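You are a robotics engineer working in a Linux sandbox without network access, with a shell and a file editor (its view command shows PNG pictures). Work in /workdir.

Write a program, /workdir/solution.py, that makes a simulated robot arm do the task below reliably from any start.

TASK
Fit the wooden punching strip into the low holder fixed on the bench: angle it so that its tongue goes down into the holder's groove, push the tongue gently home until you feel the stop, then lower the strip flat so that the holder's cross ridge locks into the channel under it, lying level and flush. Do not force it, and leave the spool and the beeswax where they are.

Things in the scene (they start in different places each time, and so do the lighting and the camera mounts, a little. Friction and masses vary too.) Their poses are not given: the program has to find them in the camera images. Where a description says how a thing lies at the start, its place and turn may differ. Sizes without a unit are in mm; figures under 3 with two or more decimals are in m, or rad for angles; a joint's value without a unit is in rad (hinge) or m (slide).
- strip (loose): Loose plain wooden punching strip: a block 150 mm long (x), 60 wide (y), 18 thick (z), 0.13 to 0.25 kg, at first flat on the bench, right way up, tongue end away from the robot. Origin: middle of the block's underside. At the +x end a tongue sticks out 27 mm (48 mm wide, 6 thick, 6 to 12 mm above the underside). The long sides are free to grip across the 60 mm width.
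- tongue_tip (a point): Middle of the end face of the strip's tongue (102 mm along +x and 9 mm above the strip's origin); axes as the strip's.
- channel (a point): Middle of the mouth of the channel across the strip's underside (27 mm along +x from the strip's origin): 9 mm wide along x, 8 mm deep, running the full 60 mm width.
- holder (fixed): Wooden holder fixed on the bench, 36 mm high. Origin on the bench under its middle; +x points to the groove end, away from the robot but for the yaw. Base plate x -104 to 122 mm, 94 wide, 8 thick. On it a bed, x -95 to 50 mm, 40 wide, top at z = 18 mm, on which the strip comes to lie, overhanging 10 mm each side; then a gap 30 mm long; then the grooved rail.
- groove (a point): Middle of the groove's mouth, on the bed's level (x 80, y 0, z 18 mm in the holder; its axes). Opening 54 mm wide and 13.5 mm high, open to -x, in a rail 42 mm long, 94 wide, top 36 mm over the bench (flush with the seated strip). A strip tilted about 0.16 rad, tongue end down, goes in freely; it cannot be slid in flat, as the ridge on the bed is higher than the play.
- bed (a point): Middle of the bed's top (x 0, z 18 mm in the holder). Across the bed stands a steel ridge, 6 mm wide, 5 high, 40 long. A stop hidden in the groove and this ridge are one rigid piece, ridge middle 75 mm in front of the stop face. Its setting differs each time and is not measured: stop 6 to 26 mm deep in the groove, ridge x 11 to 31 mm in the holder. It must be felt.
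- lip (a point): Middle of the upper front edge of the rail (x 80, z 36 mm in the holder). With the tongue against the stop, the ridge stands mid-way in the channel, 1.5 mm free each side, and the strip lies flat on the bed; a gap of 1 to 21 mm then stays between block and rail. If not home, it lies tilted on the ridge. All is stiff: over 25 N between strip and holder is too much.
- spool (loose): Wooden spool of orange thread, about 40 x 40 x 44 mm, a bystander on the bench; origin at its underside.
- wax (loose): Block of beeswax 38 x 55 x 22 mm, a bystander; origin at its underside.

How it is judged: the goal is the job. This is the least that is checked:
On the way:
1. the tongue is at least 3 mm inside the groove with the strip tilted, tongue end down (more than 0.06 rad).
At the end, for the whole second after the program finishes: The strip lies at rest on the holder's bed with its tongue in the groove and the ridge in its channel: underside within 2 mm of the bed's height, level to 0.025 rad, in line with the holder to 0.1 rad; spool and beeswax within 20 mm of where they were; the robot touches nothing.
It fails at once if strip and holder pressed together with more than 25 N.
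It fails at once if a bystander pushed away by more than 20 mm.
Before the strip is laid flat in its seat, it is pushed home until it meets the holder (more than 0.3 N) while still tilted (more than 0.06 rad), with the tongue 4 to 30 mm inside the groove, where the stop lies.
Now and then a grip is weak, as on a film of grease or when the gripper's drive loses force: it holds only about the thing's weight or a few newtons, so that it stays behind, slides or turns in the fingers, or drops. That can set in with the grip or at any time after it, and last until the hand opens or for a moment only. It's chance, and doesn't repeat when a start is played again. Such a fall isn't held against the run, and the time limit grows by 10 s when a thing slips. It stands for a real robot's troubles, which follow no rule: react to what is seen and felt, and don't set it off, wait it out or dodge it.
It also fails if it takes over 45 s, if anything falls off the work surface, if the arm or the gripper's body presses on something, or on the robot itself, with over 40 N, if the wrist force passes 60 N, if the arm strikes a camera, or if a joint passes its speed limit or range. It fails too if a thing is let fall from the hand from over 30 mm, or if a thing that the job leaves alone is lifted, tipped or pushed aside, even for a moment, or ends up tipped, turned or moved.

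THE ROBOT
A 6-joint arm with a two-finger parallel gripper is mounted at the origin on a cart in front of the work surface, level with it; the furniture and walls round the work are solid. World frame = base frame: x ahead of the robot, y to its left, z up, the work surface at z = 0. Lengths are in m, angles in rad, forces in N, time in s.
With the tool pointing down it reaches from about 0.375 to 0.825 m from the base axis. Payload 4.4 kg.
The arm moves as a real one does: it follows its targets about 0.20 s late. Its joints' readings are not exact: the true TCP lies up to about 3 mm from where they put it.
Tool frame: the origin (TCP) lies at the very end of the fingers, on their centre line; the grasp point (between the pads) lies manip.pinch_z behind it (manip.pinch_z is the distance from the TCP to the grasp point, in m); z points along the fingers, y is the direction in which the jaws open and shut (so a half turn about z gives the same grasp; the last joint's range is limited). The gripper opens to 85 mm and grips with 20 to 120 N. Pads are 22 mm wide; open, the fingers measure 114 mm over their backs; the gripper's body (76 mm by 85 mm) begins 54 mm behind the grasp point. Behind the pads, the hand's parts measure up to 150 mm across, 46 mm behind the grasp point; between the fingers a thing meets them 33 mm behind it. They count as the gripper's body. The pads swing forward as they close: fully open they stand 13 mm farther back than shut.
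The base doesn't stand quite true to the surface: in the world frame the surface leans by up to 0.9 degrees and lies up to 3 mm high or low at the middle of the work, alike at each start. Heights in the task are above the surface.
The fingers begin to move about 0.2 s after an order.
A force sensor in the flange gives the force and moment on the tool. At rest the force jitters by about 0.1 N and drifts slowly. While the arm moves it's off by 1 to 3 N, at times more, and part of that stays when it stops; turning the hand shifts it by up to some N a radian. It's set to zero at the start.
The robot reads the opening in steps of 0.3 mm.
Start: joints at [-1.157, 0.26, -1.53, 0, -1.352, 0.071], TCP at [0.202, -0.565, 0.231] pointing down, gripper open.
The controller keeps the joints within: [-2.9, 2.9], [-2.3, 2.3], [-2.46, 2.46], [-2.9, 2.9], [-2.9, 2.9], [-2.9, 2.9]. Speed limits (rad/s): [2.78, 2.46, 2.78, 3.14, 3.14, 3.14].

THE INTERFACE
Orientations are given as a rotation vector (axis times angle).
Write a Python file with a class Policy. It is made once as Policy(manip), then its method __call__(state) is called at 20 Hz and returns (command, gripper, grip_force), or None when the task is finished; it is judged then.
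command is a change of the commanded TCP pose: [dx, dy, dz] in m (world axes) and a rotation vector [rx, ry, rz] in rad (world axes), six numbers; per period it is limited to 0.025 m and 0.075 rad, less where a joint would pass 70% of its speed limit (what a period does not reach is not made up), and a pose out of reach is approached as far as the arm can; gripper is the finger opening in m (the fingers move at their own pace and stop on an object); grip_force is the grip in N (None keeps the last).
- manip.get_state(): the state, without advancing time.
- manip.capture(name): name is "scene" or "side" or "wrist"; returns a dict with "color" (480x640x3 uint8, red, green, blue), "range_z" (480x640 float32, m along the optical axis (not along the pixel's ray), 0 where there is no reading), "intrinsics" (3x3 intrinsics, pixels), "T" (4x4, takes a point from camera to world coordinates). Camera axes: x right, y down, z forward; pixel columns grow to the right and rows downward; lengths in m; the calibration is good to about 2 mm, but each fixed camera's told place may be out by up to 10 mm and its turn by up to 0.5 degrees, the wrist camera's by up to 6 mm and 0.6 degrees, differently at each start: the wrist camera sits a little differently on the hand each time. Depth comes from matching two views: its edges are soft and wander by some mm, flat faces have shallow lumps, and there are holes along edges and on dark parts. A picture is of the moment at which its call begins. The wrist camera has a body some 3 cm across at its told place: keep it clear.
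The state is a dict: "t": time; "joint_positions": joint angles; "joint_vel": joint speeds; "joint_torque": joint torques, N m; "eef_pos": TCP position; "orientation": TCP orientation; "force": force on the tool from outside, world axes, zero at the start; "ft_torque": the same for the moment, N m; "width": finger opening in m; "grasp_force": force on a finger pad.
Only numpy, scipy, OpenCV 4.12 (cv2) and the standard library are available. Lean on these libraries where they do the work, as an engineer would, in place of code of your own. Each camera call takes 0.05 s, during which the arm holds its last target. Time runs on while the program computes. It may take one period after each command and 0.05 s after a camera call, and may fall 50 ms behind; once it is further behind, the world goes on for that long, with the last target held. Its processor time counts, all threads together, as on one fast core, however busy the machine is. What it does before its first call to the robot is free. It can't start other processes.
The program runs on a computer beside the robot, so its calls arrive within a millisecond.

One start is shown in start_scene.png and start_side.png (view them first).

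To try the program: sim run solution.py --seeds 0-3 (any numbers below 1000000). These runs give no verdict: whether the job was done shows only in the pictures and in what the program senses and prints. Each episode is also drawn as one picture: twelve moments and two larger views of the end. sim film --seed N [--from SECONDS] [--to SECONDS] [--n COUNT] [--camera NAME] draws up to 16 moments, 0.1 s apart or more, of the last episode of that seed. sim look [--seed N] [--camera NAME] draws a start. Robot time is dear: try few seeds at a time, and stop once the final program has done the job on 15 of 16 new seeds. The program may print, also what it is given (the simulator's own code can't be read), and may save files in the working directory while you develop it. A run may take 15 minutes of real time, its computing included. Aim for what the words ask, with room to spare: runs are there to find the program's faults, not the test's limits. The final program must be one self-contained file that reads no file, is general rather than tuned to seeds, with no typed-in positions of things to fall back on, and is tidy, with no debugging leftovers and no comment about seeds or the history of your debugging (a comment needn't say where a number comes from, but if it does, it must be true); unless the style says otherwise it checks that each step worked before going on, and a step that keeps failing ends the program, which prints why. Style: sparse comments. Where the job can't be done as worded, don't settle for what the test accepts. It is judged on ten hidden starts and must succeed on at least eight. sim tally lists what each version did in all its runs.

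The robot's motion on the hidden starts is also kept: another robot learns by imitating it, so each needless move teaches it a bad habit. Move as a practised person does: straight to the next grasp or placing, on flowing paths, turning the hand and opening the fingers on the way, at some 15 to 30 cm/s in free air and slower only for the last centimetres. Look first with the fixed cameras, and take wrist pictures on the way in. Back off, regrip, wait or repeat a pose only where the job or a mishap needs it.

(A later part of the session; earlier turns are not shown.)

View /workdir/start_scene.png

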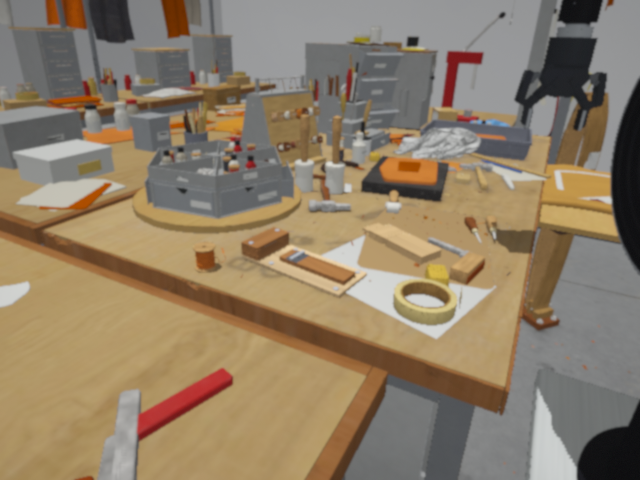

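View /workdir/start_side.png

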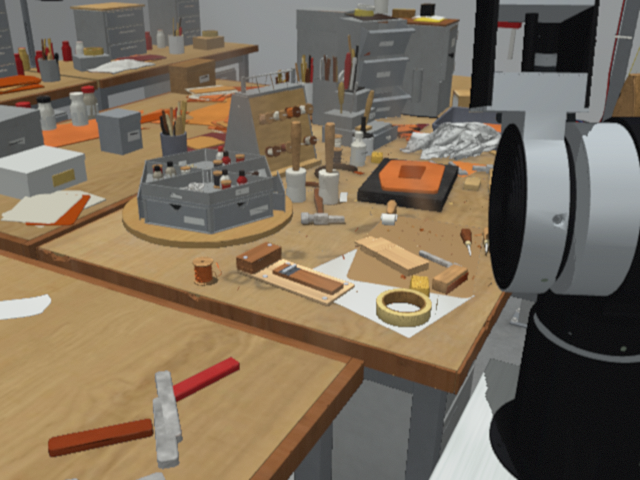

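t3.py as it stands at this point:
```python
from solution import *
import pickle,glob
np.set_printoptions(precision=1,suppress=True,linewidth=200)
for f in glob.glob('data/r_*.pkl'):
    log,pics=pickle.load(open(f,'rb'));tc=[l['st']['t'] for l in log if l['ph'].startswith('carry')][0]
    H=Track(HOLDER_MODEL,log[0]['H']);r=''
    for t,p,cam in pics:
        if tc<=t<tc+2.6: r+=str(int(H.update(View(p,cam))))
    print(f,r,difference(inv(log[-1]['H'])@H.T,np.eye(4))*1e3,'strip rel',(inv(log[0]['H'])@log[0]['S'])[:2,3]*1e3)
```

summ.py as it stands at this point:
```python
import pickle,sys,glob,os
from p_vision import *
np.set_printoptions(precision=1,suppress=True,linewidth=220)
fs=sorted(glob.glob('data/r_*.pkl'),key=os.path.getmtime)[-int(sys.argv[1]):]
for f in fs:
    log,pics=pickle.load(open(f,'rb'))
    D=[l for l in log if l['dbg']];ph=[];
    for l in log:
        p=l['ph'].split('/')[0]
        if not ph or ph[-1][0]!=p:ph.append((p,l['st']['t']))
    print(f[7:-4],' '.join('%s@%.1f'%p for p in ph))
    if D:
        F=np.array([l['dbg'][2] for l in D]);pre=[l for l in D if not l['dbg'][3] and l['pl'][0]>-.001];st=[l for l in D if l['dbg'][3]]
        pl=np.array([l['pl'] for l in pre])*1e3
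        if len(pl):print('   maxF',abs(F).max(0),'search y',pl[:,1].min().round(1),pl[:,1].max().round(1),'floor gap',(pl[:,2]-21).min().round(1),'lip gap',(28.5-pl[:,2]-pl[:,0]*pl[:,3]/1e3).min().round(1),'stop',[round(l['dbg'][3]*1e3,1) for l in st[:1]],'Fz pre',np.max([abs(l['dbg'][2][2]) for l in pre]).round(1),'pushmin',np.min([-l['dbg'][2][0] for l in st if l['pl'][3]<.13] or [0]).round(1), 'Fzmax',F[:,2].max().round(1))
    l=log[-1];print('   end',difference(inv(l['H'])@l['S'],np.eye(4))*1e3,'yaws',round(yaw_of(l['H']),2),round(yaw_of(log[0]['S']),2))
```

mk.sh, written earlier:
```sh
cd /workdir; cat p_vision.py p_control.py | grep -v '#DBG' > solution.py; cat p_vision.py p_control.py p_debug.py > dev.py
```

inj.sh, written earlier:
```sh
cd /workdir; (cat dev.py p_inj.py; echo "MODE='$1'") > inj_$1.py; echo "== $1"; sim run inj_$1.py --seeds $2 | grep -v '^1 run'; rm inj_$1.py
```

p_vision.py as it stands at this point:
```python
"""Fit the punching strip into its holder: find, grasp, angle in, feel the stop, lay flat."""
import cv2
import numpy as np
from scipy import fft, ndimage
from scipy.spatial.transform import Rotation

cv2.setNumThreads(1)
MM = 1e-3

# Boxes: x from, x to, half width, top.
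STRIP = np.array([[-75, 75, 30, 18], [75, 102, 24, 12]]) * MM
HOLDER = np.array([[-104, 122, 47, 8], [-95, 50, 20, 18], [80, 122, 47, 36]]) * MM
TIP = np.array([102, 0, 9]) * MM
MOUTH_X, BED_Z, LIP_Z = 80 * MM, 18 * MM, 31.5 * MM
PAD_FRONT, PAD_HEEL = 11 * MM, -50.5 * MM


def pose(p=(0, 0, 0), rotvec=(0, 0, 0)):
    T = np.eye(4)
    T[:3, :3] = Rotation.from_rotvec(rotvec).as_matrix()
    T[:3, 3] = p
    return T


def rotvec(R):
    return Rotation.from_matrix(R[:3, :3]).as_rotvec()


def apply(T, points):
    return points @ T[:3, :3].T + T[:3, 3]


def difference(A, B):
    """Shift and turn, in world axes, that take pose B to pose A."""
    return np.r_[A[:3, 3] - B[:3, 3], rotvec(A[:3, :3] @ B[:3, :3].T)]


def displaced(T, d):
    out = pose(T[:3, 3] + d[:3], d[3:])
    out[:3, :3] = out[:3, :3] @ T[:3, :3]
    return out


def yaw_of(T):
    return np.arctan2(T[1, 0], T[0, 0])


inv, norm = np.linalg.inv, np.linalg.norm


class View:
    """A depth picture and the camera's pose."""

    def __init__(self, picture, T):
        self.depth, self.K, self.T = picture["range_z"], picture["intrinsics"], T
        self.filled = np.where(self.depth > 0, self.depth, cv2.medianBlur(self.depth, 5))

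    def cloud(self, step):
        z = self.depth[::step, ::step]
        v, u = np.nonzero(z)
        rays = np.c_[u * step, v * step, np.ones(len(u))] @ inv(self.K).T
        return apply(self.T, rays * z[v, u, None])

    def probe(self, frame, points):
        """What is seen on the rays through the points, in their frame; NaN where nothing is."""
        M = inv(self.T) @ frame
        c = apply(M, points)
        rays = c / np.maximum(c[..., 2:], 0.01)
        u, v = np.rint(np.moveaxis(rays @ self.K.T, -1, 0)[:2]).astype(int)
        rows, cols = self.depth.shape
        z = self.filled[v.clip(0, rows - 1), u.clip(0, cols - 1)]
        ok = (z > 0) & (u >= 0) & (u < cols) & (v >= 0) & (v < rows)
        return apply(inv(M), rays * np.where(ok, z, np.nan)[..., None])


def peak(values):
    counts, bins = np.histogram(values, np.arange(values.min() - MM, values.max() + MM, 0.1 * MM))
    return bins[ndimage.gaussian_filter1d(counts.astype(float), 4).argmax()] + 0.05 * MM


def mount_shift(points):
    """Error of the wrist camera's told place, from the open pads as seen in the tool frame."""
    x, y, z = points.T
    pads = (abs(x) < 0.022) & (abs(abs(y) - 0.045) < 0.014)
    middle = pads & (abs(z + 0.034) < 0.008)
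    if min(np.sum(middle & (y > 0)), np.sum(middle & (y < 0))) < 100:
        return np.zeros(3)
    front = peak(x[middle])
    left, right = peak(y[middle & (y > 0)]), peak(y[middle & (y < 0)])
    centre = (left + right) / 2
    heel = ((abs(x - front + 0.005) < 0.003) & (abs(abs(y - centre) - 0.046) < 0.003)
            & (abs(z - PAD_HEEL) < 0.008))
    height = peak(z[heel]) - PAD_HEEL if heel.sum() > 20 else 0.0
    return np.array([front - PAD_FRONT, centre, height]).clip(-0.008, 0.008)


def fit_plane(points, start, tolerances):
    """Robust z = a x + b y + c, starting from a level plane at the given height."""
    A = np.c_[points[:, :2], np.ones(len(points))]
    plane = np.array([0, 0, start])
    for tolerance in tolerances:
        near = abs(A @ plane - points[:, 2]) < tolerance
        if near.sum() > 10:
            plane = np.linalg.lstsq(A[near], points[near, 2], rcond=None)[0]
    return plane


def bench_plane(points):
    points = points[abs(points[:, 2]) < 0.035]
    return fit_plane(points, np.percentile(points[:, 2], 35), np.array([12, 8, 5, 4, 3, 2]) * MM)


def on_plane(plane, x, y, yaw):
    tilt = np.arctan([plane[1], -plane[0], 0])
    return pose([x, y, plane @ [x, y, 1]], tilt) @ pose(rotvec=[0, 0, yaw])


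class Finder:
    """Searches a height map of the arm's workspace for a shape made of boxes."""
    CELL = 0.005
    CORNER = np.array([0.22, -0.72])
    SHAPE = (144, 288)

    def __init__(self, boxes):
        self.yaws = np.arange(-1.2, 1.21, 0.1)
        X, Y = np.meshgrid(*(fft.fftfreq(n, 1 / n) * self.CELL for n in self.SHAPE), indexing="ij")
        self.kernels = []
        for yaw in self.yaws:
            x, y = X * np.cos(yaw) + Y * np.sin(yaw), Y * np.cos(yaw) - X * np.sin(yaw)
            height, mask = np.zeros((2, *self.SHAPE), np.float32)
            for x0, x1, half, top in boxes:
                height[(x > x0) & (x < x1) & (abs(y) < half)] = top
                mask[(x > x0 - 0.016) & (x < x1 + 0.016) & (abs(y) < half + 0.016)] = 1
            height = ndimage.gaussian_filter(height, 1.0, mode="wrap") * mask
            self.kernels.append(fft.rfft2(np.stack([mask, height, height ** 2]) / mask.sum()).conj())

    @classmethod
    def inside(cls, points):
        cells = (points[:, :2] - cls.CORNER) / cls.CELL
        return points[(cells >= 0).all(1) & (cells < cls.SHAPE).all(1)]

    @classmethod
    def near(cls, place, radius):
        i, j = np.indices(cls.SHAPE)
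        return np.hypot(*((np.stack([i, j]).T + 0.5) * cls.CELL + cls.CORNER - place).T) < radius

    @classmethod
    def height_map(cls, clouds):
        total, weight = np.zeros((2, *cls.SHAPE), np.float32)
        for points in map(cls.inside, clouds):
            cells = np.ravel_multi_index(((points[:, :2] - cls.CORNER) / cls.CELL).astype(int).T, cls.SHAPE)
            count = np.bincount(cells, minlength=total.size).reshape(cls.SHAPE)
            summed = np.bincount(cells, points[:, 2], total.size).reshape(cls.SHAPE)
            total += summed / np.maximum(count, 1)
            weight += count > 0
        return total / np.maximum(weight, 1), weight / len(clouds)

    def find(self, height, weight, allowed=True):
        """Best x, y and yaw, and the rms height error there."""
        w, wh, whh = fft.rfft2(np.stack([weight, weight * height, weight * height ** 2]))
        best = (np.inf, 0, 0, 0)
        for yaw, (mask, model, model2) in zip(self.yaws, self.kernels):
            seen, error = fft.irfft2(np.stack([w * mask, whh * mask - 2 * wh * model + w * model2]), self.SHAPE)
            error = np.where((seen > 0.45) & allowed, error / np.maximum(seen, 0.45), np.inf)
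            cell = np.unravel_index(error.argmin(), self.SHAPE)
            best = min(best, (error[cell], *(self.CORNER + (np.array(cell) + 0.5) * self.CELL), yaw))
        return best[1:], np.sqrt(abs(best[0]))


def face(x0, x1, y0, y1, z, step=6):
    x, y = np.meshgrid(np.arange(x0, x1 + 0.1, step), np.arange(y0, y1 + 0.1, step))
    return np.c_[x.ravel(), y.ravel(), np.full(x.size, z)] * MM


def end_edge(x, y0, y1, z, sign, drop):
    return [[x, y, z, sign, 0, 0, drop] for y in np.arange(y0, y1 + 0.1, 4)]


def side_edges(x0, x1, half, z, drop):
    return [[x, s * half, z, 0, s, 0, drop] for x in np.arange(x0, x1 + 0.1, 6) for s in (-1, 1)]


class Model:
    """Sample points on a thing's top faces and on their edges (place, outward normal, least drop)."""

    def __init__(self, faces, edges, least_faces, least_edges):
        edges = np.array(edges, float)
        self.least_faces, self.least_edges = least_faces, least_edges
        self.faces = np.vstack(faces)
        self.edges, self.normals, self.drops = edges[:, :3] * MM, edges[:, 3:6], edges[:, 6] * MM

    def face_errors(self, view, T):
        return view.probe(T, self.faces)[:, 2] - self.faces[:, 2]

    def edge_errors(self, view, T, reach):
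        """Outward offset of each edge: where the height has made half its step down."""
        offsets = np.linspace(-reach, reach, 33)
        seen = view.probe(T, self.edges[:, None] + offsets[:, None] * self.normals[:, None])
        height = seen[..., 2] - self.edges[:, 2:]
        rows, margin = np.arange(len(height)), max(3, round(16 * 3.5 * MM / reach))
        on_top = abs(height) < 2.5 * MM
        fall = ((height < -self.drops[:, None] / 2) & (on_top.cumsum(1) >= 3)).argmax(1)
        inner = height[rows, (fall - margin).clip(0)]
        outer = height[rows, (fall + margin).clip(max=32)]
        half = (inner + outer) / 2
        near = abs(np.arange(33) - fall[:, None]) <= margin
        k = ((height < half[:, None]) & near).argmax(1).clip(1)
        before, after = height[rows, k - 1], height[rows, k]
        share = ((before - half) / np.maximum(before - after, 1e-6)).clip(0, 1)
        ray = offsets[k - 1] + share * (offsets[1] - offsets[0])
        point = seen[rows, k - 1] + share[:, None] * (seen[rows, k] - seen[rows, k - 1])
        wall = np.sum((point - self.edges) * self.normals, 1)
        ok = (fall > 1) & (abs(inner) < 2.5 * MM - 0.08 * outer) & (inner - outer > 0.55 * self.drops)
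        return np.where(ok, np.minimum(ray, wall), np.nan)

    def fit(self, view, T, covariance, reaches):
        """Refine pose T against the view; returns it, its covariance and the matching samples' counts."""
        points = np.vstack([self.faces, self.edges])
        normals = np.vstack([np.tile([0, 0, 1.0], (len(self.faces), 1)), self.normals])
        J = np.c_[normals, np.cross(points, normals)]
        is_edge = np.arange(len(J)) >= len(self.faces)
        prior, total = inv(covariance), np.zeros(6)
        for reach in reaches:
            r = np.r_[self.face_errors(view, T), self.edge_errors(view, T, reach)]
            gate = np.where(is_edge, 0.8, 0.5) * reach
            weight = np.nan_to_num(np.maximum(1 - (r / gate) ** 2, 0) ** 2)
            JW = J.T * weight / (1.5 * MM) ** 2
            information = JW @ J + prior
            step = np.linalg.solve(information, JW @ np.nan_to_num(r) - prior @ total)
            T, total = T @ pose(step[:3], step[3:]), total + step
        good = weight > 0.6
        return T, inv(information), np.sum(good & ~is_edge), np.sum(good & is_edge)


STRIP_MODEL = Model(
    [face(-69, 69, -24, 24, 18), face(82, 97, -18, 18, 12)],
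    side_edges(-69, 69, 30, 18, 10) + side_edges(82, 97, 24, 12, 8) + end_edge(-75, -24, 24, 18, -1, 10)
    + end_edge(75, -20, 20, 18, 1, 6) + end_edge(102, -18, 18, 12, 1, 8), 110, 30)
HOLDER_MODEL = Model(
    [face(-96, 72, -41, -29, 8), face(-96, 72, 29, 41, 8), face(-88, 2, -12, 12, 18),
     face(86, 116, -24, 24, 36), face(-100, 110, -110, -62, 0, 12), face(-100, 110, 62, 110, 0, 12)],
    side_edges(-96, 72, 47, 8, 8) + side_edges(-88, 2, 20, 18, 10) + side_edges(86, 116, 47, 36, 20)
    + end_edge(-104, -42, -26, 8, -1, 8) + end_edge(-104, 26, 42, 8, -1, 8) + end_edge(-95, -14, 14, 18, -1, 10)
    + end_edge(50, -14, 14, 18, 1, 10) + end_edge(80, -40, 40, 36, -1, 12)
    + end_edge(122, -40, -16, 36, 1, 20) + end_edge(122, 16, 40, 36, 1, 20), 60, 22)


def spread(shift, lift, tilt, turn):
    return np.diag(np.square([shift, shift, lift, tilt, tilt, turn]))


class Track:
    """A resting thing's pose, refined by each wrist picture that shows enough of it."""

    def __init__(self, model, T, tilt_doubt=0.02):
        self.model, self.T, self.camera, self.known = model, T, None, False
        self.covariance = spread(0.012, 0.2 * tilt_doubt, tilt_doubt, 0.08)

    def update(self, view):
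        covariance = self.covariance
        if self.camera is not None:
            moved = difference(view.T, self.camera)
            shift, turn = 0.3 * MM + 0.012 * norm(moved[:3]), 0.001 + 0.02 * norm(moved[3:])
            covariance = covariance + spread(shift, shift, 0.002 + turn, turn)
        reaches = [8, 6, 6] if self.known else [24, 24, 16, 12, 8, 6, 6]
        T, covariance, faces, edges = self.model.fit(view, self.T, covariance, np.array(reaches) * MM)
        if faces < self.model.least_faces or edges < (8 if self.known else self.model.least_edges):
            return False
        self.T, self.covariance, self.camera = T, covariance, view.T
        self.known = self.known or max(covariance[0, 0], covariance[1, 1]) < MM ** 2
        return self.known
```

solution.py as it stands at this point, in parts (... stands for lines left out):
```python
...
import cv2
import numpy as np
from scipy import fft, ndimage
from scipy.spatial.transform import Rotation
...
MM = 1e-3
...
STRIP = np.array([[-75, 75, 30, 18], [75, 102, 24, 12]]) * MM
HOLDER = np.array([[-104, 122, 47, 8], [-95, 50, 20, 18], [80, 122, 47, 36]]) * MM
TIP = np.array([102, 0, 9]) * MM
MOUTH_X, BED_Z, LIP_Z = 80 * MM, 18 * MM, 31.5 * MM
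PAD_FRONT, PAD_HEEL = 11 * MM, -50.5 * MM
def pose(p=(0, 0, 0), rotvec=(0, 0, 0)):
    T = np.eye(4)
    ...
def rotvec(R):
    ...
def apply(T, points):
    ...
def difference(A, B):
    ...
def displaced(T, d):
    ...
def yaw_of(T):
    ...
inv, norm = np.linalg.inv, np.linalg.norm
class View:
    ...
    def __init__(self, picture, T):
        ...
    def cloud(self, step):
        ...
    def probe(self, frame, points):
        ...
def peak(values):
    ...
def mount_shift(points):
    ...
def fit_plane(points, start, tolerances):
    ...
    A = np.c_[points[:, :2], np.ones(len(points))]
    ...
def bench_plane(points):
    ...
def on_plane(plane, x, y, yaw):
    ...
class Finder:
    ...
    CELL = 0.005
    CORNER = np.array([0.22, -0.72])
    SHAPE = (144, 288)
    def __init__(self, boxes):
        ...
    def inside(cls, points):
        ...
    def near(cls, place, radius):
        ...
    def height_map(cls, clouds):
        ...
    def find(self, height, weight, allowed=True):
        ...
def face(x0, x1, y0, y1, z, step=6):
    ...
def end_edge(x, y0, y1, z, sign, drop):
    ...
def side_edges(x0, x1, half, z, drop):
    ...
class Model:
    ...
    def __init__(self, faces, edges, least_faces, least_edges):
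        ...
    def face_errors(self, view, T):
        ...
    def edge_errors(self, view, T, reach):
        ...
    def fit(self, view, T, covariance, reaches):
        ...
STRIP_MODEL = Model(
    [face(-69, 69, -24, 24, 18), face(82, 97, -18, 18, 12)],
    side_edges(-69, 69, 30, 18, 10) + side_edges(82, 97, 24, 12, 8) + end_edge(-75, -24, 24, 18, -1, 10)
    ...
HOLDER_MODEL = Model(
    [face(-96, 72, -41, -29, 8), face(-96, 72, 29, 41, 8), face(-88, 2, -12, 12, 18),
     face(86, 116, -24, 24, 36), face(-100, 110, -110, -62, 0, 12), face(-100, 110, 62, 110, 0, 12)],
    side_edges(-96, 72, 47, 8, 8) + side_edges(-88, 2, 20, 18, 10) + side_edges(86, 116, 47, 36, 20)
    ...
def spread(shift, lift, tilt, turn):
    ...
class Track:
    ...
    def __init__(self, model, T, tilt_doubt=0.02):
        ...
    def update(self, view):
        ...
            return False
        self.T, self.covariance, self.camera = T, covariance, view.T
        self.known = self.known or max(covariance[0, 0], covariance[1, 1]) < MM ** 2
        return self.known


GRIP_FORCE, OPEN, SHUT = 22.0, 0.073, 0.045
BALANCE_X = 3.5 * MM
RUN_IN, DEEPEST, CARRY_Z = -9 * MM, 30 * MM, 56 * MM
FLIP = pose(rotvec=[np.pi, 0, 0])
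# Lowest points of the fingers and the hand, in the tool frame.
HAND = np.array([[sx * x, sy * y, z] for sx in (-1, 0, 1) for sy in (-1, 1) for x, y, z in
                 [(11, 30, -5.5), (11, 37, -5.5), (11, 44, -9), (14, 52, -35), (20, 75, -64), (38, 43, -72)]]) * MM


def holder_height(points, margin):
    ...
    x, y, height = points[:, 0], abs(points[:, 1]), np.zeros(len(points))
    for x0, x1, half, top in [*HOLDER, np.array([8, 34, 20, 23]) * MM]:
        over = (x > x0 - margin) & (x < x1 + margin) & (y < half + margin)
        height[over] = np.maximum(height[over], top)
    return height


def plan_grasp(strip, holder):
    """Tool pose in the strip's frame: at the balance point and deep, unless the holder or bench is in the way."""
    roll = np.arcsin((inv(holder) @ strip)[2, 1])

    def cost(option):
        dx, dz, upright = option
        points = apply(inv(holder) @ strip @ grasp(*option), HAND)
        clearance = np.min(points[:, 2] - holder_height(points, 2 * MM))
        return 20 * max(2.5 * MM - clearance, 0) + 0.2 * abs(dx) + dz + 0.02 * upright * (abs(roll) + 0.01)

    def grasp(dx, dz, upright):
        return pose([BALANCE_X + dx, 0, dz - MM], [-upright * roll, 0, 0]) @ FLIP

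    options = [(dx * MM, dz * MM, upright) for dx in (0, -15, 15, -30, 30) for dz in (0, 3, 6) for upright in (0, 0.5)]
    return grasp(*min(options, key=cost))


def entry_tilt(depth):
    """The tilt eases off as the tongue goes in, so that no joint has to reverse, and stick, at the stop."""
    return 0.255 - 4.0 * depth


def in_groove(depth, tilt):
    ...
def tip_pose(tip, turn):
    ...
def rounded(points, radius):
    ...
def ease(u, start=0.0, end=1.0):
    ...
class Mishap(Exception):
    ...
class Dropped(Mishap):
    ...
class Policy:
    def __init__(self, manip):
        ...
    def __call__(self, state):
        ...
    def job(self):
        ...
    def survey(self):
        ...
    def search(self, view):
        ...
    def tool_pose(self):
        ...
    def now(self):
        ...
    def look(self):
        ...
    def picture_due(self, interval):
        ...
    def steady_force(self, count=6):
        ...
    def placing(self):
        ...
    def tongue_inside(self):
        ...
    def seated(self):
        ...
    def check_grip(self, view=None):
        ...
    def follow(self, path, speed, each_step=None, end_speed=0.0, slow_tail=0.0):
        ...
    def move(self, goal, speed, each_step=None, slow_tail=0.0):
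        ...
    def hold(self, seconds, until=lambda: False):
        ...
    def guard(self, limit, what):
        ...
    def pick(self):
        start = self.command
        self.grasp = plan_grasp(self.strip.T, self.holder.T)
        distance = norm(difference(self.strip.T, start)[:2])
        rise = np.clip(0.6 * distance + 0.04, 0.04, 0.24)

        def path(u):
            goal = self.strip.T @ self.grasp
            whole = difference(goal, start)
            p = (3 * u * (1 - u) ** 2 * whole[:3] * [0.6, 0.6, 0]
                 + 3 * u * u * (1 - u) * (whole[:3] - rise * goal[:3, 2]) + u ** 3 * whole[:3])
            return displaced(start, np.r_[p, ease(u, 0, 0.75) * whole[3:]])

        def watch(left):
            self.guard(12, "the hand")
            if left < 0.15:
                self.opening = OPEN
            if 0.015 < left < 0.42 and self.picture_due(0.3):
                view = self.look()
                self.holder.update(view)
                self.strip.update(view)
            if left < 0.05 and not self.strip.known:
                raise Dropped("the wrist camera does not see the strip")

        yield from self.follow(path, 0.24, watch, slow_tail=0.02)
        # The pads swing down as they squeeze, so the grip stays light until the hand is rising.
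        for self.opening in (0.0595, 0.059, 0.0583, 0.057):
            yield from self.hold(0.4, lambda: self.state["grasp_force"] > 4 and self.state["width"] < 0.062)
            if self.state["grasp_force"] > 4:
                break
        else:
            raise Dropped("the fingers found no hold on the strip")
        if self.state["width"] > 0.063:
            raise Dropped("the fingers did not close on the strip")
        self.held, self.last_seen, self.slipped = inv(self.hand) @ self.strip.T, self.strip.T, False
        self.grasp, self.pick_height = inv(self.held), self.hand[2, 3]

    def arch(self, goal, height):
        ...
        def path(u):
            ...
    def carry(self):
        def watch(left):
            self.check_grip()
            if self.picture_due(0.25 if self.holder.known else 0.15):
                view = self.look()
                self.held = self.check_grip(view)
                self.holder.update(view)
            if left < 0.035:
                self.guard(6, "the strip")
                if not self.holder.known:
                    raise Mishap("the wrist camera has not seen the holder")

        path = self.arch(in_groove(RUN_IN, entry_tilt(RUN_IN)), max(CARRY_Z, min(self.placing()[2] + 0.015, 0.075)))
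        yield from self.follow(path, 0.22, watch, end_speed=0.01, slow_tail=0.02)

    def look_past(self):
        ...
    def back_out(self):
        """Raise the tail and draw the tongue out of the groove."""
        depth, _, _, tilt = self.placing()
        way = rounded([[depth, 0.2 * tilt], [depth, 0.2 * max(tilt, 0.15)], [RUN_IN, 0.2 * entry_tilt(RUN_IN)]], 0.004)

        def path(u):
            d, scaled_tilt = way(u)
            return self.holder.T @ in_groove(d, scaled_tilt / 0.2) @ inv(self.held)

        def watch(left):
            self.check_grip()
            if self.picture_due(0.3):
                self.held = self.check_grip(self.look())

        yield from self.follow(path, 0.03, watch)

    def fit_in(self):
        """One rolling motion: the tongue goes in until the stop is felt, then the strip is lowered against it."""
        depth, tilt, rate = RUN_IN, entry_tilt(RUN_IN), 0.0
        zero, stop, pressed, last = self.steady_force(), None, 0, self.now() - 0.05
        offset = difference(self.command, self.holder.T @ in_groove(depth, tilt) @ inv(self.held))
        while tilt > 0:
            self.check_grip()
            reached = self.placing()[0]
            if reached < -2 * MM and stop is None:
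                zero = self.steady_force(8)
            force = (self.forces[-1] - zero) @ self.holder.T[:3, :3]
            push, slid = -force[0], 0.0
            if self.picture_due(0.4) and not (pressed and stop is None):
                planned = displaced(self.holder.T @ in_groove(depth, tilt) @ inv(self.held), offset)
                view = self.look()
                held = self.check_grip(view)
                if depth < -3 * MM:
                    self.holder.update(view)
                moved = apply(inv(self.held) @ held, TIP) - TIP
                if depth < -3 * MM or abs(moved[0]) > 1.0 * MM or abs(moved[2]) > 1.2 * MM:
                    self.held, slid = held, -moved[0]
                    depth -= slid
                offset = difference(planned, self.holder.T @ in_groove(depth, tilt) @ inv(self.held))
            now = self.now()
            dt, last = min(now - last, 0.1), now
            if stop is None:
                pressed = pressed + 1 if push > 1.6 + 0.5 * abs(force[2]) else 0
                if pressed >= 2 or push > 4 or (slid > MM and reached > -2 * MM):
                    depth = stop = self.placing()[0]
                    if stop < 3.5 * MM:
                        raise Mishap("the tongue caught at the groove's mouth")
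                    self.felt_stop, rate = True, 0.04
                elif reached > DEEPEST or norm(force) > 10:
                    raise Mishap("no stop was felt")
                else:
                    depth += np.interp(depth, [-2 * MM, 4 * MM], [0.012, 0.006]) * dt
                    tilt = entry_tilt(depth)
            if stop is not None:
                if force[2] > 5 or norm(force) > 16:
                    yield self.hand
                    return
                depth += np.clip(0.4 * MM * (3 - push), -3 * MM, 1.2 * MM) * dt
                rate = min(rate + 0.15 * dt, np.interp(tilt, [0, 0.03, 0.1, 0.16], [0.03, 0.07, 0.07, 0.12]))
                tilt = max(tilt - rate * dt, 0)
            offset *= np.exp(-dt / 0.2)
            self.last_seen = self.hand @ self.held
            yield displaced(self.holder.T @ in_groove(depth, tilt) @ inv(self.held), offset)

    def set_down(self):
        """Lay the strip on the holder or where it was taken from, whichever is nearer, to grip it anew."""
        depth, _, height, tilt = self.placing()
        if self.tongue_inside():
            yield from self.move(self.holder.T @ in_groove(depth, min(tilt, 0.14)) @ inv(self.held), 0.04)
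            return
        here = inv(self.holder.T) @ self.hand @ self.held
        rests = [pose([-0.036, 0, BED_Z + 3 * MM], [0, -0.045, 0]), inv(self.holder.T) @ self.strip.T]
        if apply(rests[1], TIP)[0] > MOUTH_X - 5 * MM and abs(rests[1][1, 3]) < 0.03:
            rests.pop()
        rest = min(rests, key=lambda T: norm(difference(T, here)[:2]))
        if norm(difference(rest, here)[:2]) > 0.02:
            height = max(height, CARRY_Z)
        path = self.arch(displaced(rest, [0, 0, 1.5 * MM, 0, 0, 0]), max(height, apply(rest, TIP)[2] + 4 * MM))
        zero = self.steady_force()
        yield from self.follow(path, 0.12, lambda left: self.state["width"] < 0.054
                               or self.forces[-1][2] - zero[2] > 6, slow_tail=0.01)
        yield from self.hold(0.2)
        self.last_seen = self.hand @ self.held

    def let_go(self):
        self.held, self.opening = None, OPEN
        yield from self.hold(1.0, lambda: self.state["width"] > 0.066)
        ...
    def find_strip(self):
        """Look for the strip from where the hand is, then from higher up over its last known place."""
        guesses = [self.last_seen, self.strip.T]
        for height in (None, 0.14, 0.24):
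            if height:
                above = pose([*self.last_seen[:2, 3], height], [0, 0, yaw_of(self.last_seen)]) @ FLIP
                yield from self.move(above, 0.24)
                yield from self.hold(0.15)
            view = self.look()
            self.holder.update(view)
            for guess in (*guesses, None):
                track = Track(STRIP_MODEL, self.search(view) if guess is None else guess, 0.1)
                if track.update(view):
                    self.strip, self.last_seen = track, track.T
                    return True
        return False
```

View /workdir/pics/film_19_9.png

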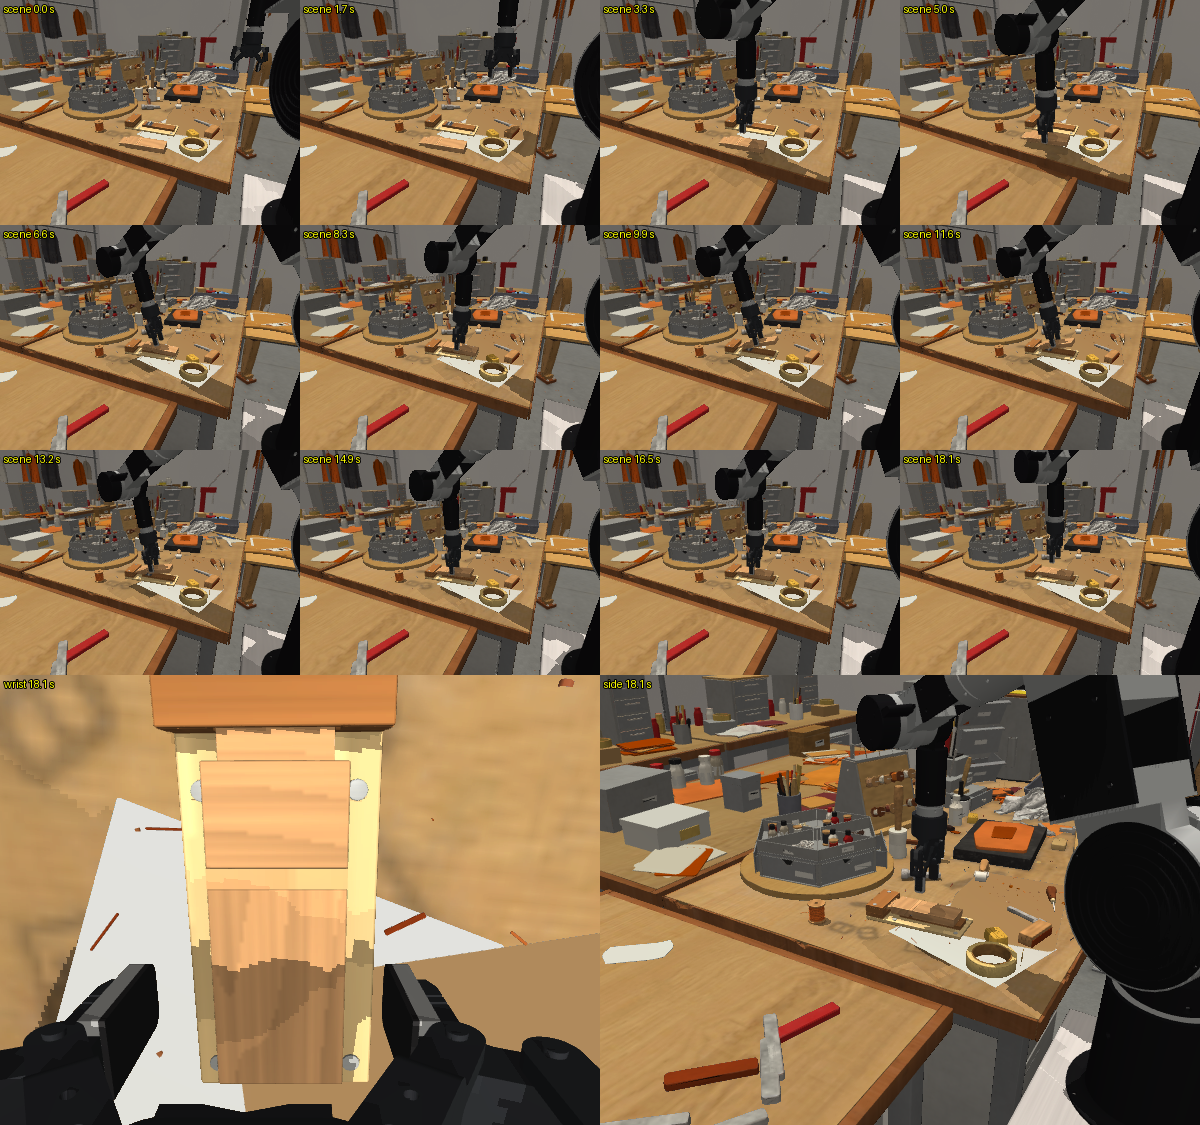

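```bash
cd /workdir; python3 - <<'E'
s=open('p_vision.py').read()
s=s.replace('''        return np.where(ok, np.minimum(ray, wall), np.nan)''','''        hidden = (near & (height > 3 * MM)).any(1) | (outer > -0.5 * self.drops)
        return np.where(ok & ~hidden, np.minimum(ray, wall), np.nan)''')
open('p_vision.py','w').write(s)
E
sh mk.sh; cat > t4.py <<'E'
from solution import *
import pickle,glob
np.set_printoptions(precision=1,suppress=True,linewidth=200)
M=HOLDER_MODEL;ends=M.normals[:,0]!=0
for f in ['data/r_532_312.pkl','data/r_472_412.pkl','data/r_512_232.pkl']:
    log,pics=pickle.load(open(f,'rb'));H=log[-1]['H'];print(f)
    for t,p,cam in pics[:26]:
        r=M.edge_errors(View(p,cam),H,6*MM)*M.normals[:,0]*1e3
        o=''
        for x in(-104,-95,50,80,122):
            k=ends&(abs(M.edges[:,0]*1e3-x)<.1)&np.isfinite(r)
            if k.any():o+=' %d:%s'%(x,r[k] if k.sum()<11 else np.array([r[k].mean(),r[k].std()]))
        if o:print('%.2f'%t,o)
E
python3 t4.py
```

```text
data/r_532_312.pkl
1.65  -104:[-1.8 -1.3 -0.9  0.1  0.5  0.3 -0.7 -0.7] -95:[-0.9 -0.6 -0.4  0.2 -0.2 -1.9 -0.4 -0.4]
1.95  -104:[ 0.8  0.2 -1.  -1.1 -0.7 -1.3 -1.3 -0.3 -1. ] -95:[-0.  -0.8 -1.5  0.1]
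2.25  -104:[ 0.2  0.9  0.3  2.8  1.9  0.5 -0.3] -95:[ 1.8  0.9  1.7  1.6  1.3  1.5 -0.3 -0.3]
2.55  -104:[ 0.8  0.4  0.5 -0.1  3.1  3.   1.8  1.7] -95:[ 0.6  1.7  0.7  0.2 -0.3  0.9  1.   0.3]
2.85  -104:[0.1 1.2 3.1 3.1 1.6 3.5 2.3 1.1] -95:[ 0.9  1.5  0.2  0.2 -0.3 -0.9 -1.   1.7] 50:[1.4 1.7 0.7 2.1 2. ]
3.15  50:[1.2 1.2 1.6 1.8 1.4] 80:[2.2 2.2 2.2 2.1 1.8 1.2 1.2]
5.25  50:[0.9 1.4 0.7 0.9]
5.50  -104:[1.9 2.9 3.8 2.4 1.8] -95:[3.7] 50:[-0.1  0.3  0.5  0.4  0.1  0.8  0.4  0.8]
5.75  50:[-0.3 -0.8 -0.5 -0.2]
6.25  -104:[2.8 2.2]
7.15  -104:[4.5 3.8 2.8 2.9]
7.45  -104:[3.2 2.4 1.1 1.5]
7.75  -104:[0.8 1.9 3.1 3.2]
data/r_472_412.pkl
4.75  50:[ 0.4 -0.2 -0.9]
5.00  -104:[3.6 1.7 0.6 1.2 1.4] 50:[-0.3 -0.7 -0.6 -0.5 -0.4 -0.6 -0.1 -0.5]
5.25  -104:[2.9 3.1 2.5] 50:[-0.9 -0.3 -0.2 -0.9 -0.1 -0.5 -0.7 -0.1]
5.50  50:[-0.8]
9.10  -104:[3.1] 80:[-0.6 -0.7 -1.4 -0.8 -0.6 -1.8 -1.4 -0.8 -1. ]
9.40  80:[-1.3 -1.1 -1.  -0.9 -0.3 -1.  -1.4 -1.  -0.5 -0.9]
data/r_512_232.pkl
1.60  -104:[-1.4 -2.5 -2.7 -3.5] -95:[-2.4 -1.1 -1.2 -1.2 -0.6  0.4  1.   0.8]
1.90  -104:[-1.1 -1.8 -2.5 -0.7 -0.2  1.9  2.   1.2 -0.4 -0.6] -95:[-1.  -1.  -1.1 -1.3 -1.  -0.6 -1.2 -0.7]
2.20  -104:[ 0.2 -1.6]
4.60  -104:[2.3]
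4.85  50:[-0.1 -0.2 -0.6  0.6  0.4 -0.1]
5.10  50:[-0.8 -0.1]
5.35  -104:[0.5 0.6 1.3 1.3 1.7] 50:[-0.7 -0.2  0.2]
6.20  -104:[0.3 0.5 1.2 1.4 1.3] 50:[ 3.1 -0.7 -0.5]
6.50  -104:[0.8 1.5 2.3 3.  2.3] 50:[ 0.8 -0.2  0.7]
6.80  -104:[0.  0.4 1.3 0.8] 50:[ 0.  -0.5]
8.00  50:[-0.  0.]
8.25  50:[-0.2  0.4]
```

```bash
cd /workdir; cat > t3.py <<'E'
from solution import *
import pickle,glob,copy
np.set_printoptions(precision=1,suppress=True,linewidth=200)
M2=copy.copy(HOLDER_MODEL);k=abs(M2.edges[:,0]+.104)>1e-4;M2.edges,M2.normals,M2.drops=M2.edges[k],M2.normals[k],M2.drops[k]
for f in glob.glob('data/r_*.pkl'):
  log,pics=pickle.load(open(f,'rb'));tc=[l['st']['t'] for l in log if l['ph'].startswith('carry')][0];te=[l['st']['t'] for l in log if l['ph'].startswith('fit_in')][0]
  if pics[0][0]>tc:continue
  for M in(HOLDER_MODEL,M2):
    H=Track(M,log[0]['H']);r=''
    for t,p,cam in pics:
        if tc<=t<te+.5: r+=str(int(H.update(View(p,cam))))
    print(f,r,difference(inv(log[-1]['H'])@H.T,np.eye(4))*1e3,'strip rel',(inv(log[0]['H'])@log[0]['S'])[:2,3]*1e3)
E
python3 t3.py
```

```text
data/r_482_347.pkl 000111111 [ 0.   0.9 -0.4 -0.7 -1.3 -3.9] strip rel [ 68.2 128.8]
data/r_482_347.pkl 000111111 [ 0.   0.9 -0.4 -0.7 -1.3 -3.9] strip rel [ 68.2 128.8]
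data/r_502_352.pkl 001111111 [ 0.1 -0.  -0.  -0.  -0.2  0.1] strip rel [ 41.5 129.3]
data/r_502_352.pkl 001111111 [ 0.1 -0.  -0.  -0.  -0.2  0.1] strip rel [ 41.5 129.3]
data/r_522_192.pkl 0000111111 [-1.2  0.7 -0.6  1.5 -2.2 -2.6] strip rel [-108.5 -180.1]
data/r_522_192.pkl 0000111111 [-2.2  0.8 -0.6  2.3 -0.6 -2.2] strip rel [-108.5 -180.1]
data/r_472_412.pkl 0001111111 [-0.1  0.9 -1.  -0.7 -2.4 -1.4] strip rel [ 17.4 177.6]
data/r_472_412.pkl 0001111111 [-0.4  0.9 -1.  -0.4 -2.7 -2.1] strip rel [ 17.4 177.6]
data/r_512_232.pkl 00001111111111111 [ 0.2  0.8 -0.6 -0.2 -0.7 -2.4] strip rel [ -30.4 -152.7]
data/r_512_232.pkl 00001111111111111 [-0.1  0.8 -0.5 -0.9 -1.6 -3.4] strip rel [ -30.4 -152.7]
data/r_532_312.pkl 000111111111111111 [ 1.9  1.  -0.4  1.5  0.9 -7.1] strip rel [-19.9 152.7]
data/r_532_312.pkl 000111111111111111 [ 0.   1.  -0.4  2.1  0.8 -8.8] strip rel [-19.9 152.7]
data/r_567_197.pkl 00000000000000111111 [-0.8  0.2 -0.6  1.9 -1.6  0.2] strip rel [ -40.2 -250.3]
data/r_567_197.pkl 00000000000000011111 [-0.9  0.2 -0.7  1.  -2.2  0.7] strip rel [ -40.2 -250.3]
data/r_467_407.pkl 00000111111 [ 0.2  0.9 -0.4  0.8  0.2 -7.3] strip rel [ 95. 240.]
data/r_467_407.pkl 00000111111 [ 0.2  0.9 -0.4  0.8  0.2 -7.3] strip rel [ 95. 240.]
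data/r_547_237.pkl 000111111 [-1.1  0.6 -0.5  2.2  0.4 -4.6] strip rel [  -4.5 -154. ]
data/r_547_237.pkl 000111111 [-1.1  0.6 -0.5  2.2  0.2 -4.6] strip rel [  -4.5 -154. ]
```

```bash
cd /workdir; python3 - <<'E'
s=open('p_control.py').read()
# grasp depth option
s=s.replace("def plan_grasp(strip, holder):","def plan_grasp(strip, holder, depth):")
s=s.replace("pose([BALANCE_X + dx, 0, dz - MM]","pose([BALANCE_X + dx, 0, dz - depth]").replace("for dz in (0, 3, 6) for","for dz in (0, 3, 6, 9) for")
s=s.replace("        self.grasp = plan_grasp(self.strip.T, self.holder.T)\n","""        on_holder = (inv(self.holder.T) @ self.strip.T)[2, 3] > 3.5 * MM
        grasp = plan_grasp(self.strip.T, self.holder.T, 4 * MM if on_holder else MM)
""").replace("goal = self.strip.T @ self.grasp","goal = self.strip.T @ grasp")
a=s.index("        # The pads swing down");b=s.index("    def arch(")
s=s[:a]+'''        yield from self.grip_rising() if on_holder else self.grip()

    def gripping(self):
        return self.state["grasp_force"] > 4 and 0.056 < self.state["width"] < 0.063

    def take_hold(self):
        if not self.gripping():
            raise Dropped("the fingers found no hold on the strip")
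        self.held, self.last_seen, self.slipped = inv(self.hand) @ self.strip.T, self.strip.T, False
        self.grasp, self.pick_height = inv(self.held), self.hand[2, 3]

    def grip(self):
        """The pads swing down as they squeeze, so the grip stays light until the hand rises."""
        for self.opening in (0.0595, 0.059, 0.058):
            yield from self.hold(0.45, self.gripping)
            if self.gripping():
                break
        self.take_hold()

    def grip_rising(self):
        """Close only once the hand is on its way up, so that the strip is not pressed onto the holder."""
        self.opening = 0.062
        yield from self.hold(0.3)
        lowest = self.hand[2, 3]
        while not self.gripping() and self.hand[2, 3] < lowest + 7 * MM:
            lowest = min(lowest, self.hand[2, 3])
            if self.hand[2, 3] > lowest + 0.3 * MM:
                self.opening = SHUT
            yield displaced(self.command, [0, 0, 0.3 * MM, 0, 0, 0])
        self.take_hold()
        if self.tongue_inside():
            yield from self.move(displaced(self.command, [0, 0, 4 * MM, 0, 0, 0]), 0.015)
            self.held = self.check_grip(self.look())
            self.grasp, self.slipped = inv(self.held), False

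'''+s[b:]
a=s.index("        depth, _, _, tilt = self.placing()\n        way");b=s.index("        def watch(left):\n            self.check_grip()\n            if self.picture_due(0.3)")
s=s[:a]+'''        depth = self.placing()[0] - 1.5 * MM
        low = difference(inv(self.holder.T) @ self.command @ self.held, in_groove(depth, entry_tilt(depth)))

        def path(u):
            d = depth + (RUN_IN - depth) * max(u - 0.3, 0) / 0.7
            strip = displaced(in_groove(d, entry_tilt(d)), low * (1 - ease(u, 0, 0.4)))
            return self.holder.T @ strip @ inv(self.held)

'''+s[b:]
a=s.index("    def fit_in(self)");b=s.index("    def set_down(self)")
s=s[:a]+'''    def fit_in(self):
        """One rolling motion: the tongue goes in until the stop is felt, then the strip is lowered against it."""
        def target():
            return self.holder.T @ in_groove(depth, tilt) @ inv(self.held)

        depth, tilt, rate, pressed, home = RUN_IN, entry_tilt(RUN_IN), 0.04, 0, False
        zero, last, offset = self.steady_force(), self.now() - 0.05, difference(self.command, target())
        while tilt > 0:
            self.check_grip()
            outside = self.placing()[0] < -2.5 * MM
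            if outside and not pressed:
                zero = self.steady_force(8)
            force = (self.forces[-1] - zero) @ self.holder.T[:3, :3]
            push, slid = -force[0], 0.0
            self.debug = (depth, tilt, force, home and depth) #DBG
            if self.picture_due(0.4) and (home or not pressed):
                planned = displaced(target(), offset)
                slid, shift = self.review(outside, home)
                depth -= slid + shift
                offset = difference(planned, target())
            now = self.now()
            dt, last = min(now - last, 0.1), now
            if not home:
                pressed = pressed + 1 if push > 1.6 + 0.5 * abs(force[2]) else 0
                if pressed >= 2 or push > 4 or (slid > MM and not outside):
                    depth = self.placing()[0]
                    if depth < 3 * MM:
                        raise Mishap("the tongue caught at the groove's mouth")
                    home = self.felt_stop = True
                elif self.placing()[0] > DEEPEST or norm(force) > 10:
                    raise Mishap("no stop was felt")
                else:
                    advance = np.interp(depth, [-2 * MM, 4 * MM], [0.012, 0.006]) * dt
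                    depth, tilt = depth + advance, tilt - ROLL * advance
            if home:
                if force[2] > 5 or norm(force) > 16:
                    yield self.hand
                    return
                depth += np.clip(0.4 * MM * (PUSH - push), -3 * MM, 1.2 * MM) * dt
                rate = min(rate + 0.15 * dt, np.interp(tilt, [0, 0.03, 0.1, 0.16], [0.03, 0.07, 0.07, 0.12]))
                tilt = max(tilt - rate * dt, 0)
            offset *= np.exp(-dt / 0.2)
            self.last_seen = self.hand @ self.held
            yield displaced(target(), offset)

    def review(self, outside, home):
        """A picture on the way in: how far the strip has slid back in the fingers, and the rail lies farther off."""
        view = self.look()
        held = self.check_grip(view)
        moved = apply(inv(self.held) @ held, TIP) - TIP
        if outside:
            self.held = held
            self.holder.update(view)
            return 0.0, 0.0
        slid = shift = 0.0
        if abs(moved[0]) > MM or abs(moved[2]) > 1.2 * MM:
            self.held, slid = held, -moved[0]
        if not home:
            holder, covariance, _, _ = HOLDER_MODEL.fit(
                view, self.holder.T, spread(0.003, 0.001, 0.005, 0.005), np.array([10, 6]) * MM)
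            if covariance[0, 0] < (0.7 * MM) ** 2:
                shift = (inv(self.holder.T) @ holder)[0, 3]
                self.holder.T = self.holder.T @ pose([shift, 0, 0])
        return slid, shift

'''+s[b:]
s=s.replace("return 0.255 - 4.0 * depth","return MOUTH_TILT - ROLL * depth").replace("BALANCE_X = 3.5 * MM\n","BALANCE_X = 3.5 * MM\nMOUTH_TILT, ROLL, PUSH = 0.255, 4.0, 3.0\n")
s=s.replace('''                if track.update(view):
                    self.strip, self.last_seen = track, track.T
                    return True
''','''                track.update(view)
                if track.camera is not None:
                    self.strip, self.last_seen = track, track.T
                    if track.known or self.seated():
                        return True
''')
open('p_control.py','w').write(s)
E
sh mk.sh; sh inj.sh late 9; sh inj.sh groove 5; sh inj.sh loose 10; sh inj.sh blip 11;  sh inj.sh mid 12; python3 summ.py 5
```

```text
== late
seed 9: ran (19.15 s)
  peaks (forces smoothed over 0.04 s; joint_speed as a share of its limit): {'wrist_N': 12.57, 'joint_speed': 0.34}
  printed:
    inject late 5.85
    Try 1: the strip stayed behind.
    Try 1 left the strip out of its seat.
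    The strip is seated.
    tag 532_312 end [14.9 -0.2 27.3 -5. ]
seed 9 drawn, picture: /workdir/pics/film_22_9.png
== groove
seed 5: ran (23.0 s)
  peaks (forces smoothed over 0.04 s; joint_speed as a share of its limit): {'wrist_N': 13.19, 'joint_speed': 0.23}
  printed:
    inject groove 7.4
    Try 1: the strip stayed behind.
    Try 1 left the strip out of its seat.
    The strip is seated.
    tag 472_412 end [25.6 -0.6 27.  -4. ]
seed 5 drawn, picture: /workdir/pics/film_23_5.png
== loose
seed 10: ran (16.1 s)
  peaks (forces smoothed over 0.04 s; joint_speed as a share of its limit): {'wrist_N': 11.79, 'joint_speed': 0.32}
  printed:
    inject loose 7.5
    The strip is seated.
    tag 517_167 end [25.  -0.1 27.1  0.1]
seed 10 drawn, picture: /workdir/pics/film_24_10.png
== blip
seed 11: ran (15.55 s)
  peaks (forces smoothed over 0.04 s; joint_speed as a share of its limit): {'wrist_N': 14.4, 'joint_speed': 0.26}
  printed:
    inject blip 4.95
    The strip is seated.
    tag 532_327 end [23.7 -0.7 27.2 -3.5]
seed 11 drawn, picture: /workdir/pics/film_25_11.png
== mid
seed 12: ran (18.41 s, 0.06 s of it while the program computed)
  peaks (forces smoothed over 0.04 s; joint_speed as a share of its limit): {'wrist_N': 14.54, 'joint_speed': 0.34}
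  printed:
    inject mid 4.8
    Try 1: the strip is not seen in the hand.
    Try 1 left the strip out of its seat.
    The strip is seated.
    tag 552_187 end [16.3  0.1 27.1  0.1]
seed 12 drawn, picture: /workdir/pics/film_26_12.png
532_312 pick@0.0 carry@4.5 let_go@6.2 pick@7.2 carry@9.9 fit_in@11.2 let_go@16.9 @17.8
   maxF [7.7 0.9 1.9] search y -0.5 0.9 floor gap -0.2 lip gap 1.3 stop [np.float64(14.3)] Fz pre 1.0 pushmin -0.3 Fzmax 1.9
   end [ -7.    0.9  17.8   3.9  -5.  -10.1] yaws 0.11 0.2
472_412 pick@0.0 carry@4.0 fit_in@6.1 let_go@8.0 pick@8.8 back_out@11.8 fit_in@13.4 let_go@20.7 @21.6
   maxF [6.4 0.8 2.3] search y -1.5 135.2 floor gap -11.4 lip gap 1.1 stop [np.float64(25.6)] Fz pre 2.3 pushmin 0.8 Fzmax 2.3
   end [ 3.7  0.2 17.6 -2.6 -4.  -7.6] yaws -0.12 -0.6
517_167 pick@0.0 carry@4.3 fit_in@6.5 let_go@13.8 @14.8
   maxF [5.9 1.3 1.3] search y -0.8 0.6 floor gap 2.4 lip gap 1.2 stop [np.float64(24.3)] Fz pre 0.8 pushmin -0.2 Fzmax 1.3
   end [ 3.   0.1 18.1  3.3  0.1 -1.5] yaws -0.17 0.5
532_327 pick@0.0 carry@4.5 fit_in@6.3 let_go@13.3 @14.2
   maxF [8.  1.1 2. ] search y -0.4 -0.1 floor gap 2.4 lip gap 1.2 stop [np.float64(23.0)] Fz pre 1.1 pushmin -0.0 Fzmax 2.0
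   end [ 1.7 -0.  17.9  3.9 -3.5 -6.2] yaws -0.03 0.0
552_187 pick@0.0 carry@4.2 let_go@5.2 pick@5.7 carry@8.4 fit_in@10.0 let_go@16.1 @17.0
   maxF [2.3 0.9 4.7] search y -0.7 -0.2 floor gap 2.8 lip gap 1.4 stop [np.float64(16.3)] Fz pre 0.8 pushmin -0.7 Fzmax 4.7
   end [-5.7 -0.  18.1  1.5  0.1  1.6] yaws -0.17 0.4
```

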